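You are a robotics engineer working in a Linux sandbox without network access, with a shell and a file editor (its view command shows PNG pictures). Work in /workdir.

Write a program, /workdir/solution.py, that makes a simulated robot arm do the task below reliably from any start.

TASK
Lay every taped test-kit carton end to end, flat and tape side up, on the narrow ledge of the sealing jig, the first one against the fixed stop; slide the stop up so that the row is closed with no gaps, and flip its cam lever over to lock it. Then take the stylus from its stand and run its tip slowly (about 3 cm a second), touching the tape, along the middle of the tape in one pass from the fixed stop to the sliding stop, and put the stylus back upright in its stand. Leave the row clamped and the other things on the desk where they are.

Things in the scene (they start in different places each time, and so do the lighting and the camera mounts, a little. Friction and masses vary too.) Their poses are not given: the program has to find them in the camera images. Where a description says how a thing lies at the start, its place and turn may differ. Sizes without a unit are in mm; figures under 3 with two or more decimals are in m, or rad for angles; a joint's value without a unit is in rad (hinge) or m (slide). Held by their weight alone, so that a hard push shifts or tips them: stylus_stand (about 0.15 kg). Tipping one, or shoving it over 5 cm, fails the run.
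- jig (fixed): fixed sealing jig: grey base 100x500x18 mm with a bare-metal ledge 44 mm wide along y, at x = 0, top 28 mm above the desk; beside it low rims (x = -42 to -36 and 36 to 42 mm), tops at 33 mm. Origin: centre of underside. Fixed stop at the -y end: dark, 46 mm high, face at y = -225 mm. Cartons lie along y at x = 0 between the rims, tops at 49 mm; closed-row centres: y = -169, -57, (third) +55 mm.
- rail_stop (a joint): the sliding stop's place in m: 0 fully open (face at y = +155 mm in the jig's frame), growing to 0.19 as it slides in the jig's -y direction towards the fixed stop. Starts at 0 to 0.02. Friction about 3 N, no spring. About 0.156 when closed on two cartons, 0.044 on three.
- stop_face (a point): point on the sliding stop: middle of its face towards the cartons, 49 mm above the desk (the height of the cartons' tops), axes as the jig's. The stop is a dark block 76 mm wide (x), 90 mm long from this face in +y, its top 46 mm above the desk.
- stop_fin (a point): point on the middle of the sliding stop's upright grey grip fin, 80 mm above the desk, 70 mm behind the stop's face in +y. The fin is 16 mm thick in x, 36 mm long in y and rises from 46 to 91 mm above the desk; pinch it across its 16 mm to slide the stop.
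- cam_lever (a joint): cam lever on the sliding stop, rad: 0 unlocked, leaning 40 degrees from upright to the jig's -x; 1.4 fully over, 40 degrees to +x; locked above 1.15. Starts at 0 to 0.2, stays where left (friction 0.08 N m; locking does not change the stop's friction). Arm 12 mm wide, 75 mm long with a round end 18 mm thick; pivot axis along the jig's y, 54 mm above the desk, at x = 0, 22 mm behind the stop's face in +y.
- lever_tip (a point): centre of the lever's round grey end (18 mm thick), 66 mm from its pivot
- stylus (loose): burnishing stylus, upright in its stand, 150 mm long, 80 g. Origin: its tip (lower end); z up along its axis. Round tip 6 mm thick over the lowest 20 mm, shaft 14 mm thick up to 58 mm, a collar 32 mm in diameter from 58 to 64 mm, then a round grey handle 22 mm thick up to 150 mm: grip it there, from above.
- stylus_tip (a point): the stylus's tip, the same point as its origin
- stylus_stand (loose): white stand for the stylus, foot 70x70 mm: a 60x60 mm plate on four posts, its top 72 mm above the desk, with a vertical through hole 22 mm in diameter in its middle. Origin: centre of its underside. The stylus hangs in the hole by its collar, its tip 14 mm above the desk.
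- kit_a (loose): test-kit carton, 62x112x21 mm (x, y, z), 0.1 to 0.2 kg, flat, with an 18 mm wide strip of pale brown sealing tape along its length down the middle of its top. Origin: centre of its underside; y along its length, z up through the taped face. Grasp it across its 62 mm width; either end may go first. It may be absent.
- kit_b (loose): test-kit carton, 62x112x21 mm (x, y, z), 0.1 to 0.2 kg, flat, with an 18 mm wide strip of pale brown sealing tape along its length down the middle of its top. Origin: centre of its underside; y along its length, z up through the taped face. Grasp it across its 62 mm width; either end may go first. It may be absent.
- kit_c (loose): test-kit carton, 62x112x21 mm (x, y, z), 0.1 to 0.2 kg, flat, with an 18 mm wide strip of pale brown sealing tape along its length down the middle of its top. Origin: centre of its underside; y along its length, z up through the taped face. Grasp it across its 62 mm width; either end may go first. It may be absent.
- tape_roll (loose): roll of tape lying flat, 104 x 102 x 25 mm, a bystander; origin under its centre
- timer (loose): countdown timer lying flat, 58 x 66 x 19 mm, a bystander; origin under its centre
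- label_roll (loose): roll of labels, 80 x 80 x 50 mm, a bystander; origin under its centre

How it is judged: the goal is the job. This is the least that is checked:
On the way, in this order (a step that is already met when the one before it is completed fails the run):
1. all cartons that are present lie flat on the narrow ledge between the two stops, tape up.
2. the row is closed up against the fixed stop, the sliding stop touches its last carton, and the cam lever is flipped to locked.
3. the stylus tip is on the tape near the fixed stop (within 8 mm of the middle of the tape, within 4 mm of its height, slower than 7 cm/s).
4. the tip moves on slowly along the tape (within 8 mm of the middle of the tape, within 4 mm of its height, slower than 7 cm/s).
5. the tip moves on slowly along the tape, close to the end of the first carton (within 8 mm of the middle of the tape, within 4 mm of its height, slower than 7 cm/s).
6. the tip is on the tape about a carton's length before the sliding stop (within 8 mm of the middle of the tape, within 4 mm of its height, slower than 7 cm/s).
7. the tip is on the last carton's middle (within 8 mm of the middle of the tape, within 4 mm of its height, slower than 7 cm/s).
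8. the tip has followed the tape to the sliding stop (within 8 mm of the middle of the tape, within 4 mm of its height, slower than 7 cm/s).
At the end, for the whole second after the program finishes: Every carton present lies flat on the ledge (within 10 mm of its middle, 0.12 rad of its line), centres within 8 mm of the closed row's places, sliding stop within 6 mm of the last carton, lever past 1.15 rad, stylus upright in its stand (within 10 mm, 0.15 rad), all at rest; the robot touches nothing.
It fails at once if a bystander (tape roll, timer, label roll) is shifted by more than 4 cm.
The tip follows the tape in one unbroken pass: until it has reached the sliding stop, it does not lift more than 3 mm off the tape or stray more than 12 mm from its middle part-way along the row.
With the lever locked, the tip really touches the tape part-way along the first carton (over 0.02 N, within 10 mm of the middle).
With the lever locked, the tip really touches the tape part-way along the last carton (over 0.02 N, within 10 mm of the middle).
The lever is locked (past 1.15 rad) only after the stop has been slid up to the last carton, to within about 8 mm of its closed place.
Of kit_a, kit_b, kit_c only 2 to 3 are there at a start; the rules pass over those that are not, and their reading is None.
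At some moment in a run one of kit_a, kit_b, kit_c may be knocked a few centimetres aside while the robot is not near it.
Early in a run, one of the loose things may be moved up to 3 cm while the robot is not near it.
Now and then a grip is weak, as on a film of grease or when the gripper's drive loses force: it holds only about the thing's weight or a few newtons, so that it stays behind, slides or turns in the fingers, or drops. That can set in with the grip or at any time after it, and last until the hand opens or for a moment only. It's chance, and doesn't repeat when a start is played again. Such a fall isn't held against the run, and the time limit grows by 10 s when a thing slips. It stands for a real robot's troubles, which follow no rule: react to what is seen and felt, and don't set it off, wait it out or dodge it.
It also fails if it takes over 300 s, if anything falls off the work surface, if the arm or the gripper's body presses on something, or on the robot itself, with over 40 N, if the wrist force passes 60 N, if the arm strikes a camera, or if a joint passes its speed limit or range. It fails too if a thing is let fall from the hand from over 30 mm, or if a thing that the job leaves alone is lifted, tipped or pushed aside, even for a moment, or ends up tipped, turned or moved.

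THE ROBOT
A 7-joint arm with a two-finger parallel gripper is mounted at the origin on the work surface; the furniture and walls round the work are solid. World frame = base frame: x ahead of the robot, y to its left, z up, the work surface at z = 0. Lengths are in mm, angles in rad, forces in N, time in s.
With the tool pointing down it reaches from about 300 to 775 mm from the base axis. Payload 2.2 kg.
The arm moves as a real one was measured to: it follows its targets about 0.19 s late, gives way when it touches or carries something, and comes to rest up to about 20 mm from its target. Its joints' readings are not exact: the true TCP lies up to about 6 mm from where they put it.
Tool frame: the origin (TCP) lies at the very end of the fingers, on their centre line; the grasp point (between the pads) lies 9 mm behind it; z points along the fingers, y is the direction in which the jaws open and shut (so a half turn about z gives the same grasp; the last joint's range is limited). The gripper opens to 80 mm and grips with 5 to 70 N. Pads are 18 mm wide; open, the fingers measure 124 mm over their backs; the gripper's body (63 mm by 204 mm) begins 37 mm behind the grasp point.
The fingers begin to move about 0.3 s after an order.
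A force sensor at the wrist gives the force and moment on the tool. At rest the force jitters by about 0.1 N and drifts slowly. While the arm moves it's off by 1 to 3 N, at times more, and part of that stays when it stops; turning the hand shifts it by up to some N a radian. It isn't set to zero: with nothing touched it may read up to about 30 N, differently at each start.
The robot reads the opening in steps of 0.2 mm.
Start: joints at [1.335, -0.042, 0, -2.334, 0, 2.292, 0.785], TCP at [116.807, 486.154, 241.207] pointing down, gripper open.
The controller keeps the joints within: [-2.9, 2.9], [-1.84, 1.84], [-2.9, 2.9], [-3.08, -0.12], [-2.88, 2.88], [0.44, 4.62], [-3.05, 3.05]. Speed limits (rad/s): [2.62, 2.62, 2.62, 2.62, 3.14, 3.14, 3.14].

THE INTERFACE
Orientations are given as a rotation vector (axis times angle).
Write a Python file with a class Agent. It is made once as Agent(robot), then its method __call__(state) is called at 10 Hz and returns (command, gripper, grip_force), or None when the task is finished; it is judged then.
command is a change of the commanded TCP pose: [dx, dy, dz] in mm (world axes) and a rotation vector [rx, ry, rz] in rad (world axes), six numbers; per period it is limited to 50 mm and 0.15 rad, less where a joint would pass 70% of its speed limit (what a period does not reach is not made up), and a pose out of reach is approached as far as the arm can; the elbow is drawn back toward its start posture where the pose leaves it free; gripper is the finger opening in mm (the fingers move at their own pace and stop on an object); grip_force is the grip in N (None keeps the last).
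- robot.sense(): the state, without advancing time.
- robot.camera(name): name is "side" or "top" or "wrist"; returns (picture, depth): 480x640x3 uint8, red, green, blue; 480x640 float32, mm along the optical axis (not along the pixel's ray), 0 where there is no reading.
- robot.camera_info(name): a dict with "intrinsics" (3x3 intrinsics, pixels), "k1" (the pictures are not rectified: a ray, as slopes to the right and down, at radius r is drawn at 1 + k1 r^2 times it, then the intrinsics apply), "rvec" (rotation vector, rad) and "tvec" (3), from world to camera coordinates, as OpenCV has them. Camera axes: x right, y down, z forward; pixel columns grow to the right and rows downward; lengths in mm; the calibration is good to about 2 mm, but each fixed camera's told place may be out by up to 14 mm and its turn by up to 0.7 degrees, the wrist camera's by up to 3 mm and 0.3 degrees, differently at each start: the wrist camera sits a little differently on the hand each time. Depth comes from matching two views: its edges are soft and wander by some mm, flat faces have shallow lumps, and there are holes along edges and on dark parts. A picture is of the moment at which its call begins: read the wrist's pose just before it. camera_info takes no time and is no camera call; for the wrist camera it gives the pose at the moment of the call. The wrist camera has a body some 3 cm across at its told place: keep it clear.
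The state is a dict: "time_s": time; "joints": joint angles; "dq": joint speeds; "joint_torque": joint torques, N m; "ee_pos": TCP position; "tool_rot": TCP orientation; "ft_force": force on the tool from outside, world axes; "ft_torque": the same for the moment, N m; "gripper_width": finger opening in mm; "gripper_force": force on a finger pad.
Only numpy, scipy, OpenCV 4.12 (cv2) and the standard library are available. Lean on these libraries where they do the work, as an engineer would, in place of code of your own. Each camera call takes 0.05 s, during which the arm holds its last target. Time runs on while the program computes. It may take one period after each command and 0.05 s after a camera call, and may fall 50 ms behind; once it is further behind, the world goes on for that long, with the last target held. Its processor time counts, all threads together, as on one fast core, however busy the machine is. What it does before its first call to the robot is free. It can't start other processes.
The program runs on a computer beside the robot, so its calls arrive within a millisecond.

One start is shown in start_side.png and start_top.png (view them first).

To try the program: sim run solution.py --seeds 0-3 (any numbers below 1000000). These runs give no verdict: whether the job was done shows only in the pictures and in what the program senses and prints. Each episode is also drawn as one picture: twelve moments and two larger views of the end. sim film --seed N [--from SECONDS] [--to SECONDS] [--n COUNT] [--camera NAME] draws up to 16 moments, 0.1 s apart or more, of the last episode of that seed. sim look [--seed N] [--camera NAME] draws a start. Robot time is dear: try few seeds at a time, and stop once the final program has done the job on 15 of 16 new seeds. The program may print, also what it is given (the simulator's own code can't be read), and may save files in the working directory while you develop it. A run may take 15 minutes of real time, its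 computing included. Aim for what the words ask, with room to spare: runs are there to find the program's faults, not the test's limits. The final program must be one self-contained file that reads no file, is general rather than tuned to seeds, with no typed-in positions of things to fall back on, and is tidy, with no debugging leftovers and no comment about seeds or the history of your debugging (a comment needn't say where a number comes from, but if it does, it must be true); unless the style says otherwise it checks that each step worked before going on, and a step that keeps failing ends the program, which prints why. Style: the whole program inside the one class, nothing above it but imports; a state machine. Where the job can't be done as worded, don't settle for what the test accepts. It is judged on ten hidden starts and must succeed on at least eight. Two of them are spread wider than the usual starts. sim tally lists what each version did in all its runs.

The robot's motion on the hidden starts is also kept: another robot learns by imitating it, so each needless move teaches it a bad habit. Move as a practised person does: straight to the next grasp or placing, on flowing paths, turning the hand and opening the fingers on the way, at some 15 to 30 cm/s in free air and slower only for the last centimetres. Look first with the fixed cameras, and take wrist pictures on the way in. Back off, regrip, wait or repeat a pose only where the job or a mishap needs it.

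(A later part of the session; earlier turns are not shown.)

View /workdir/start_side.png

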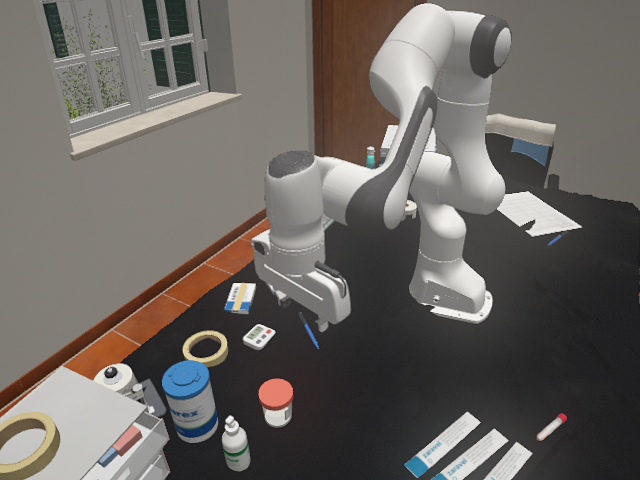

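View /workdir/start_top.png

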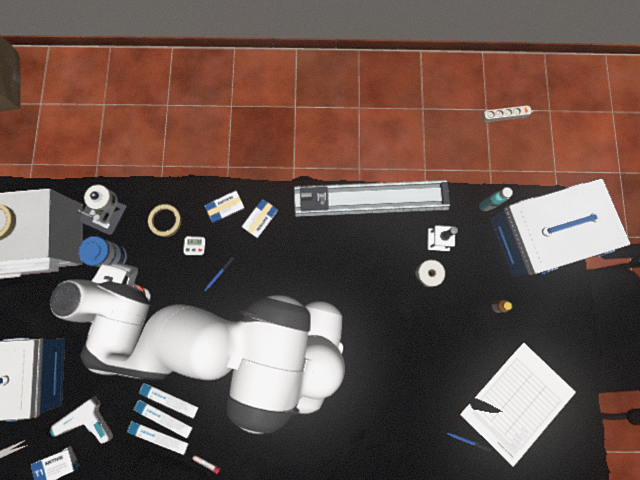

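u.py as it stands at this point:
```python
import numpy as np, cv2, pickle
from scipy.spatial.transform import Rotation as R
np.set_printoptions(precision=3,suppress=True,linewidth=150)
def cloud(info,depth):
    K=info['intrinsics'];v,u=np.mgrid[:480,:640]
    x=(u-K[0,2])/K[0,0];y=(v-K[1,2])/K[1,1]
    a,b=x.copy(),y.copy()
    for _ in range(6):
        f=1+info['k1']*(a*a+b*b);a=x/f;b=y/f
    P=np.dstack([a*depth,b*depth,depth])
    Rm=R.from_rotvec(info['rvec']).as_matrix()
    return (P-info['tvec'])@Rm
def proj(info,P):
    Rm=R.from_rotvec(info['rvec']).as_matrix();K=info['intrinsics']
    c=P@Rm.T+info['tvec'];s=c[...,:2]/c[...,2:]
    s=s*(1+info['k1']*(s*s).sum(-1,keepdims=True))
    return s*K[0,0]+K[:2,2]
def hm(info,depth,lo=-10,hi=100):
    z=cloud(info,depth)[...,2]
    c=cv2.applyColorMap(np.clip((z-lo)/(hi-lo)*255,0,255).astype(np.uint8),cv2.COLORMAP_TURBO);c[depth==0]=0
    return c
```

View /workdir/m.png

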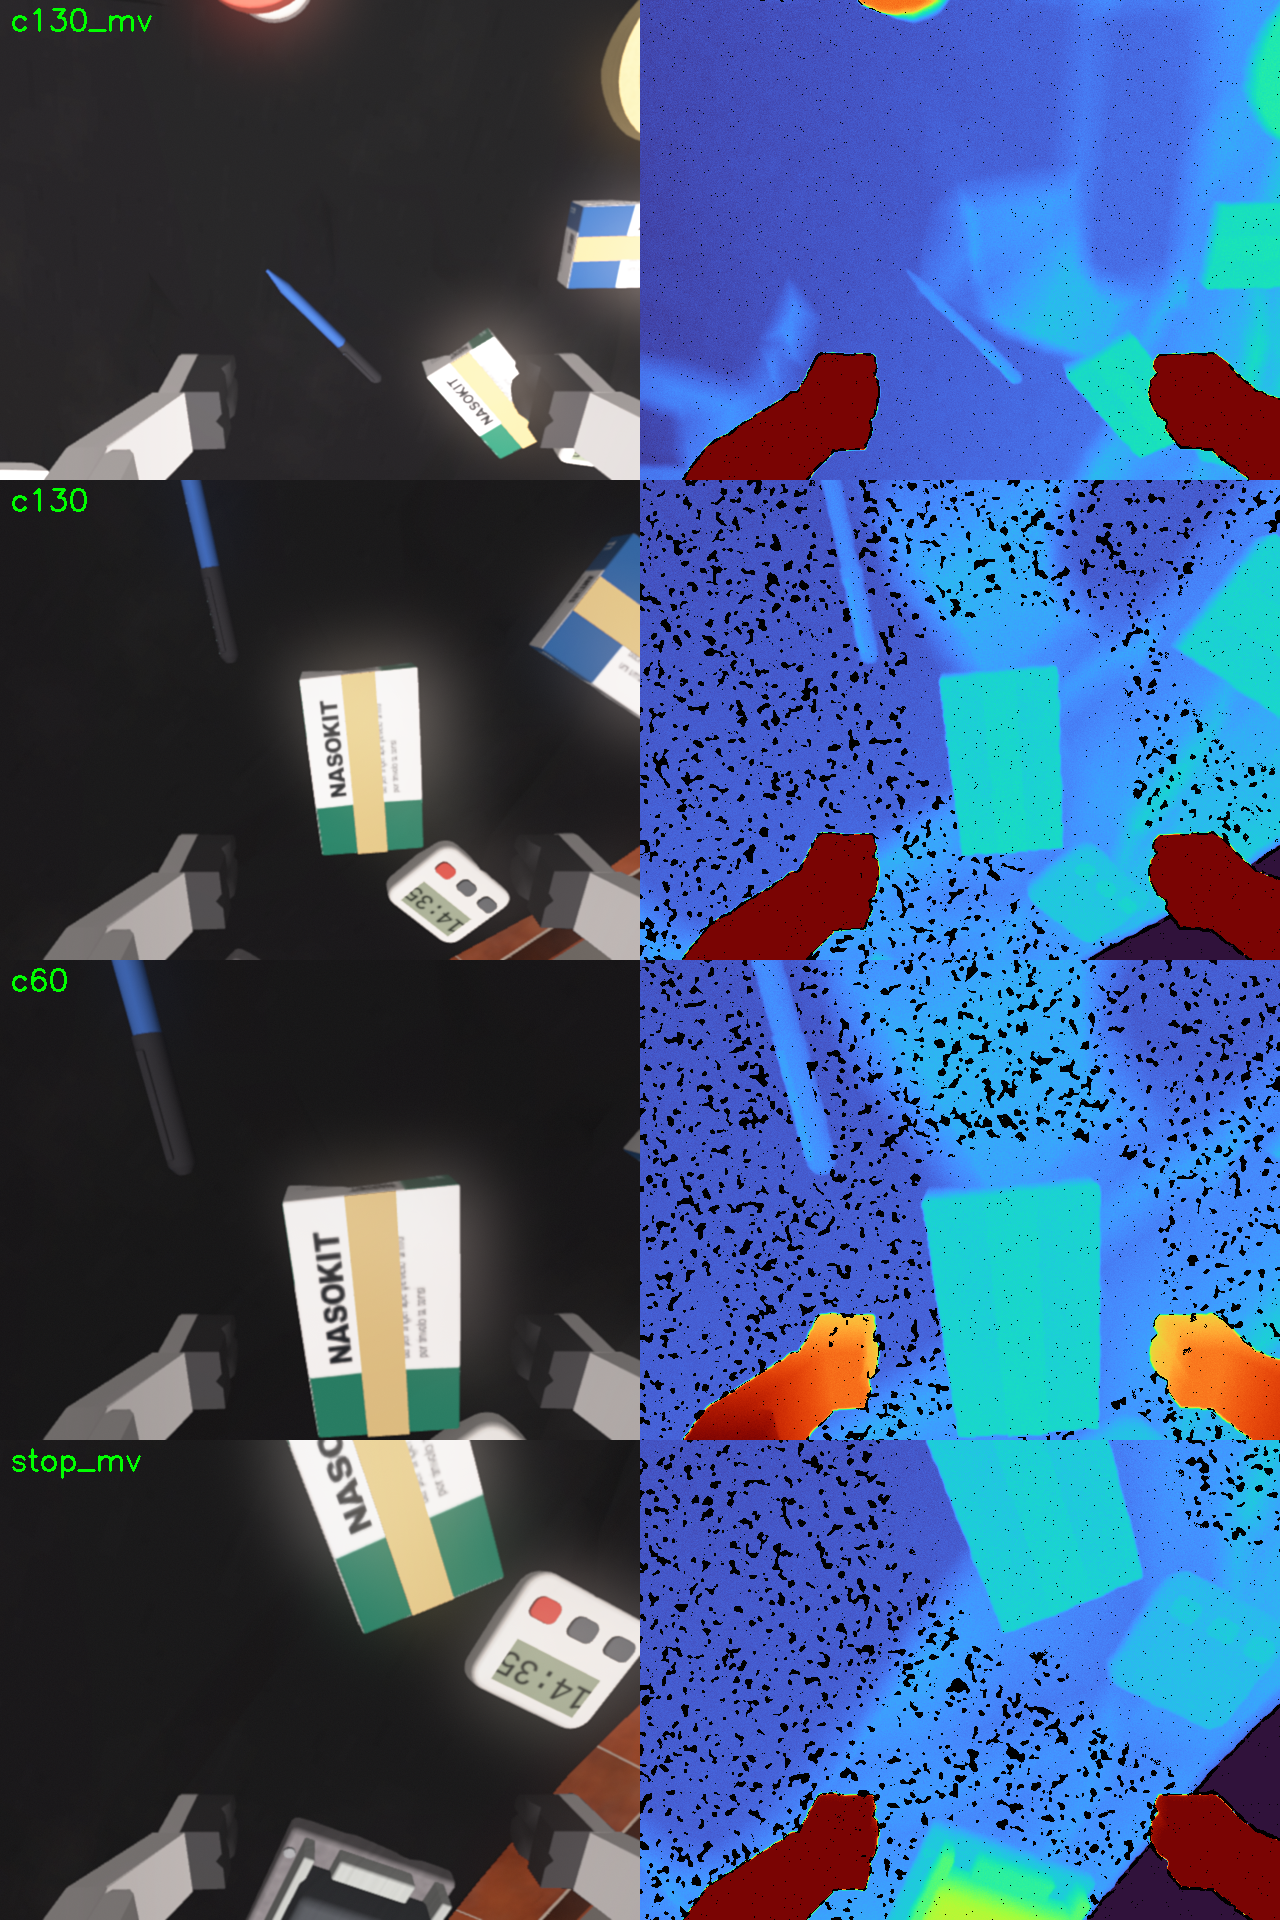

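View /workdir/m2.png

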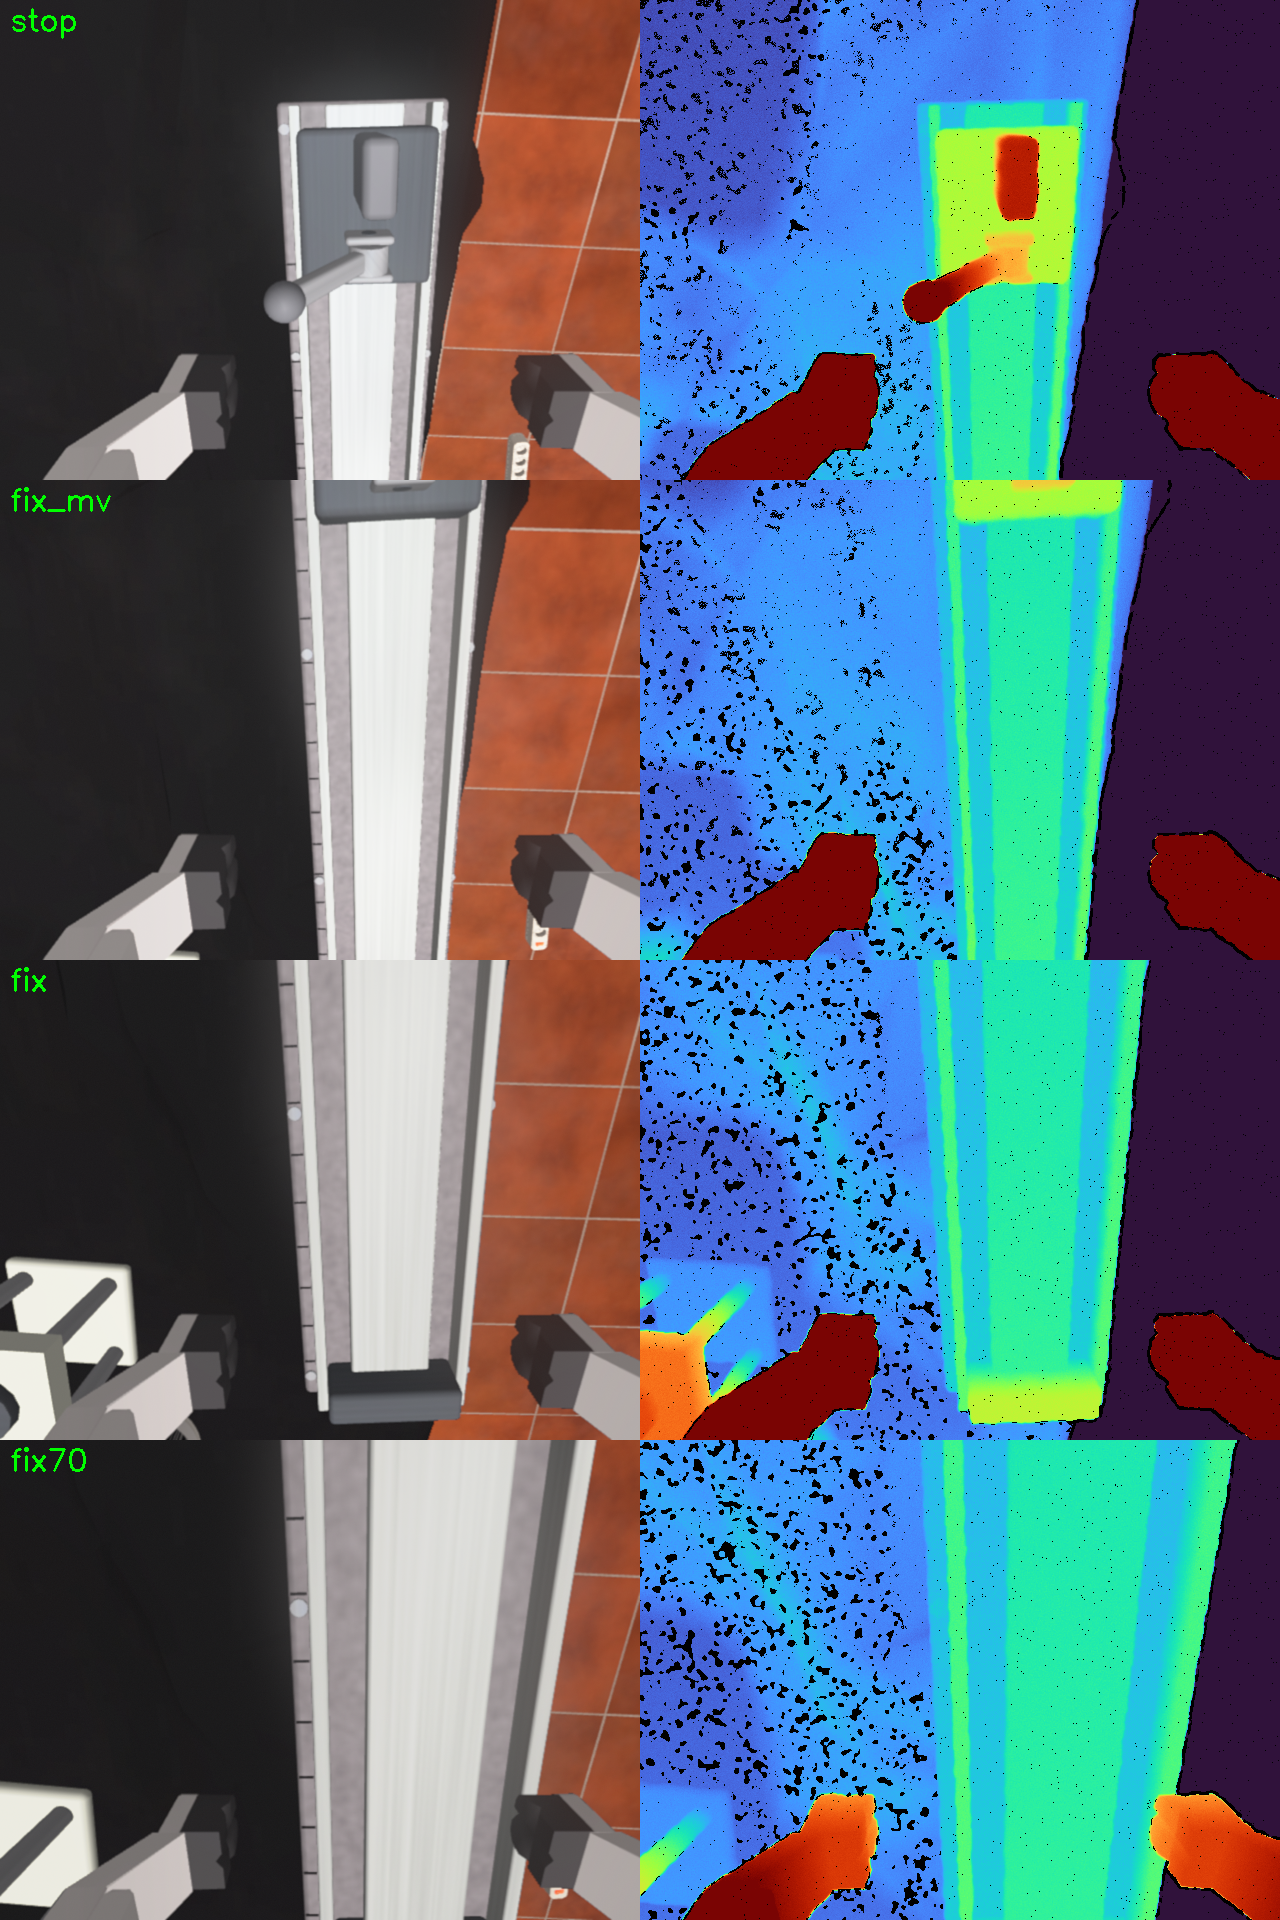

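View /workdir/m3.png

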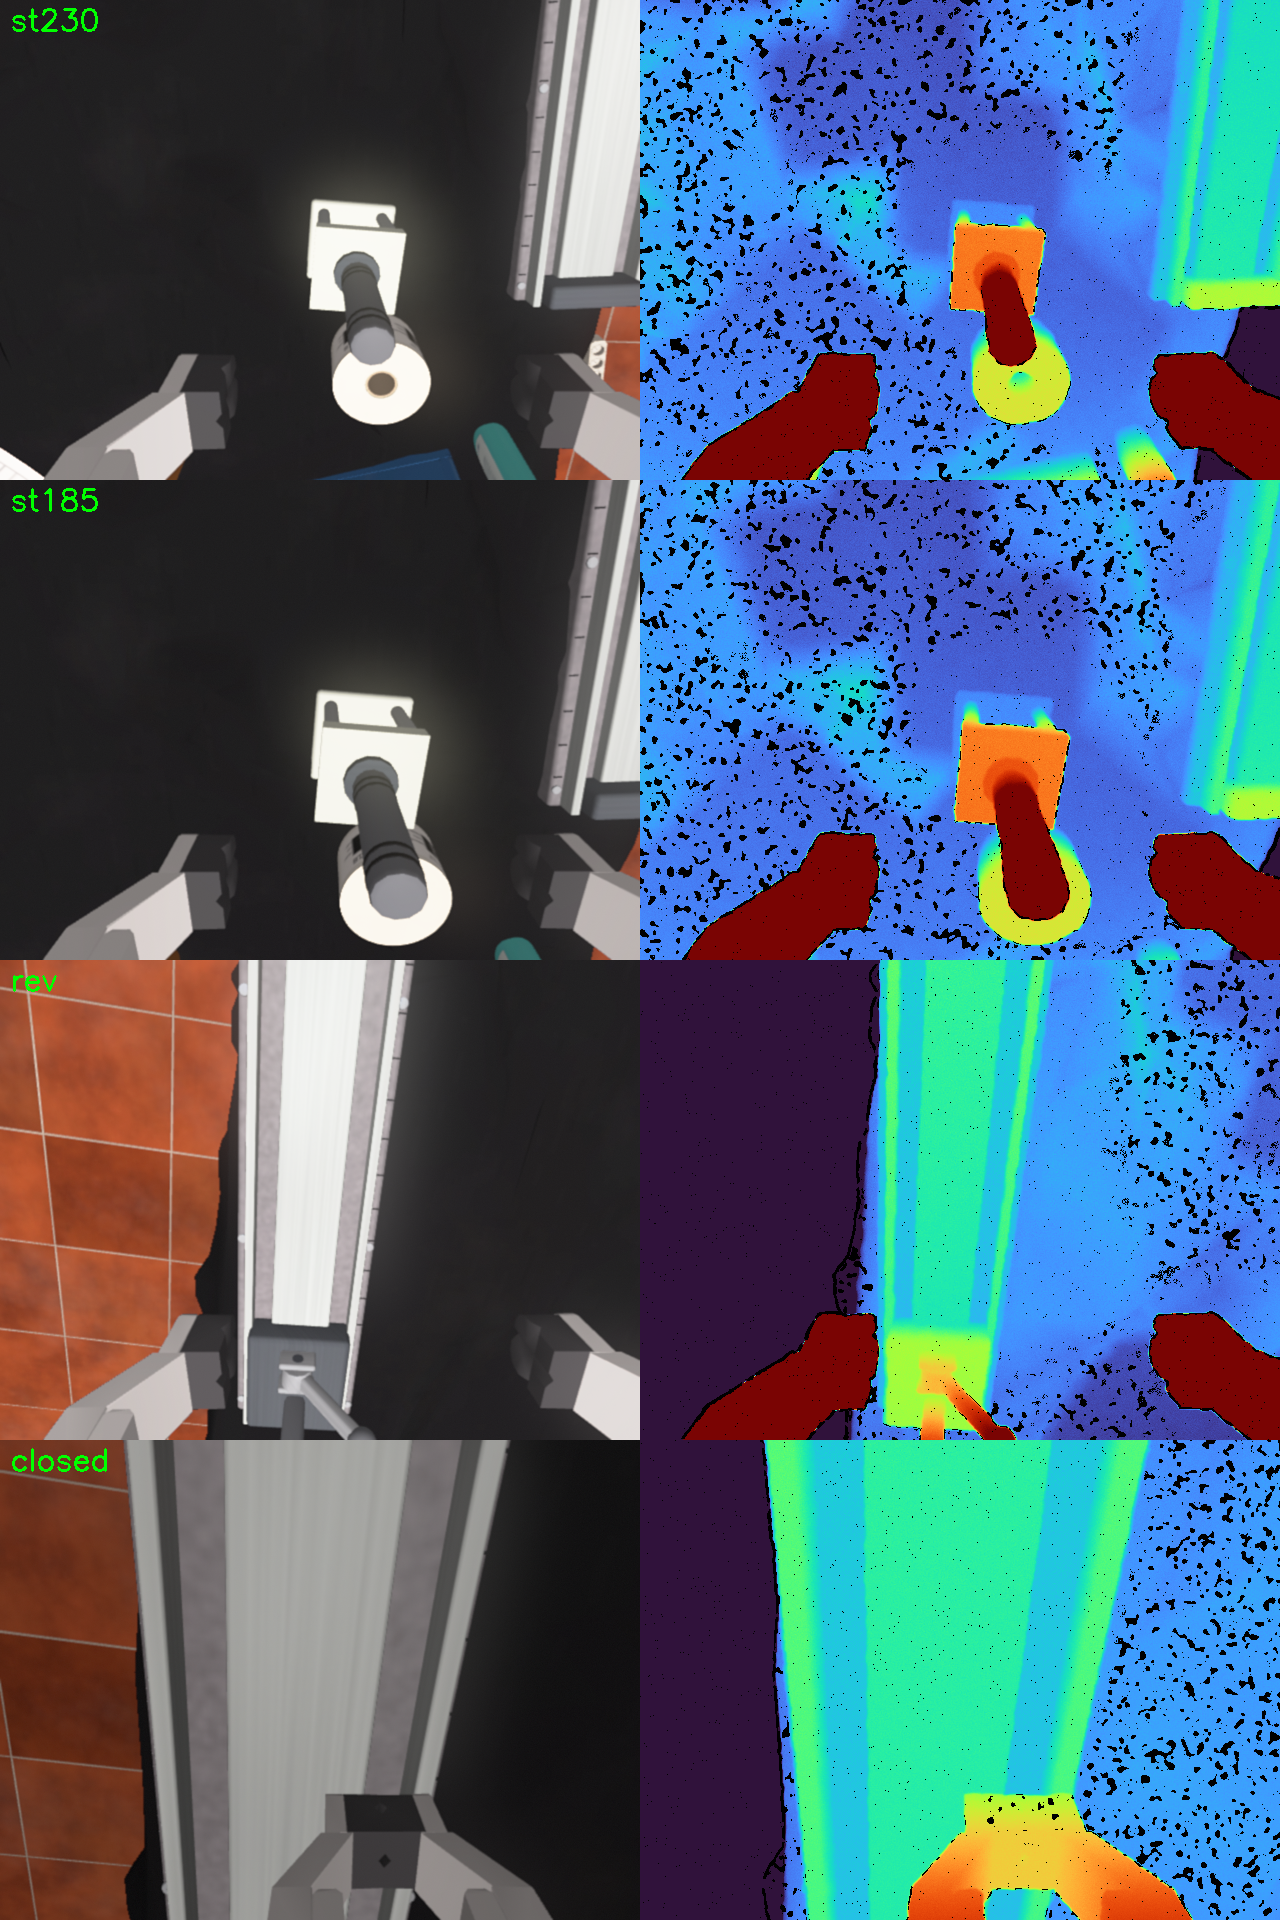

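```bash
cd /workdir; cat > a1.py <<'E'
from u import *
import glob
log,pics=pickle.load(open('d/p1.pkl','rb'))
def ortho(i,im,z,x0,x1,y0,y1,s):
    X,Y=np.meshgrid(np.arange(x0,x1,s),np.arange(y1,y0,-s));uv=proj(i,np.dstack([X,Y,X*0+z])).astype(np.float32)
    return cv2.remap(im,uv[...,0],uv[...,1],1)
for t,st,i,im,de in pics:
    P=cloud(i,de);g=im.astype(int);ok=de>0
    tape=ok&(g[...,0]-g[...,2]>45)&(g[...,1]-g[...,2]>30)&(g[...,0]>150)&(P[...,2]>0)&(np.hypot(P[...,0]-354,P[...,1]-283)<80)
    if tape.sum()>100:
        q=P[tape];print(t,'tape',q.mean(0),q[:,2].std(),cv2.minAreaRect(q[:,:2].astype(np.float32)),im[tape].mean(0))
    xc=451+(95-P[...,1])*.05
    m=ok&(abs(P[...,0]-xc)<12)&(P[...,2]>20)&(P[...,2]<38)&(P[...,1]<0)&(P[...,1]>-330)
    if m.sum()>500:
        q=P[m];c=np.linalg.lstsq(np.c_[q[:,:2]-q[:,:2].mean(0),np.ones(len(q))],q[:,2],rcond=None)[0];print(t,'ledge',q.mean(0),c,st['ee_pos'])
ds=[pickle.load(open(f,'rb')) for f in sorted(glob.glob('d/start*'))]
L=[(d['st'],)+d['wrist'] for d in ds]+[p[1:] for p in pics if p[0] in('fix','closed')]
out=[]
for st,i,im,de in L:
    T=R.from_rotvec(st['tool_rot']).as_matrix();Q=(cloud(i,de)-st['ee_pos'])@T
    m=(de>0)&(Q[...,2]<6)&(abs(Q[...,0])<25);q=Q[m]
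    a=np.zeros((320,1280+320,3),np.uint8)
    for p in q[::1]:
        u,v=int(p[1]*8+640),int(p[2]*8+280)
        if 0<=u<1280 and 0<=v<320:a[v,u]=(255,128+p[0]*5,0)
        u=int(p[0]*8+1440)
        if 1280<=u<1600 and 0<=v<320:a[v,u]=(0,255,255)
    for y in (-40,0,40):a[:,640+8*y]=(0,0,255)
    a[280]=(0,0,255);a[:,1440]=(0,0,255);a[:,1440+72]=(0,0,255)
    out.append(a)
cv2.imwrite('m.png',np.vstack(out))
E
python3 a1.py
```

View /workdir/m.png

```text
c130_mv tape [370.486 272.107  26.329] 5.8226035462728385 ((358.40655517578125, 283.67266845703125), (24.841346740722656, 154.19061279296875), 43.8734245300293) [253.86  246.172 193.698]
c130 tape [368.785 267.755  23.291] 0.7726471951769459 ((372.0822448730469, 265.16436767578125), (18.08316421508789, 109.350341796875), 50.37504577636719) [235.308 211.172 152.569]
c60 tape [366.069 269.861  23.223] 0.6686440594589061 ((371.1838073730469, 265.738037109375), (18.115842819213867, 111.35279846191406), 50.57962417602539) [222.58  191.438 135.156]
stop_mv tape [385.183 250.313  22.067] 0.7381761091079572 ((385.8577880859375, 250.28128051757812), (18.763324737548828, 69.13238525390625), 50.48722839355469) [232.801 208.132 150.557]
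stop ledge [460.613 -93.723  29.068] [ 0.41   0.024 29.068] [456.006  20.503 160.555]
fix_mv ledge [ 462.233 -126.708   28.611] [ 0.233  0.011 28.611] [ 452.647 -110.754  149.197]
fix ledge [ 468.426 -240.859   28.318] [ 0.135 -0.001 28.318] [ 466.03  -286.845  114.467]
fix70 ledge [ 468.8   -244.443   28.395] [ 0.144  0.002 28.395] [ 463.545 -286.373   66.197]
st230 ledge [ 467.824 -253.125   26.218] [ 0.045 -0.012 26.218] [ 293.453 -330.408  224.359]
st185 ledge [ 463.983 -292.922   25.975] [ 0.28   0.002 25.975] [ 289.957 -328.378  181.545]
rev ledge [ 464.684 -151.185   27.774] [ 0.422  0.026 27.774] [ 455.738 -129.153  180.647]
closed ledge [ 467.26  -180.515   28.117] [ 0.457  0.031 28.117] [ 454.717 -129.443   41.844]
touch ledge [ 467.471 -181.412   28.278] [ 0.431  0.036 28.278] [ 454.205 -129.708   33.18 ]
```

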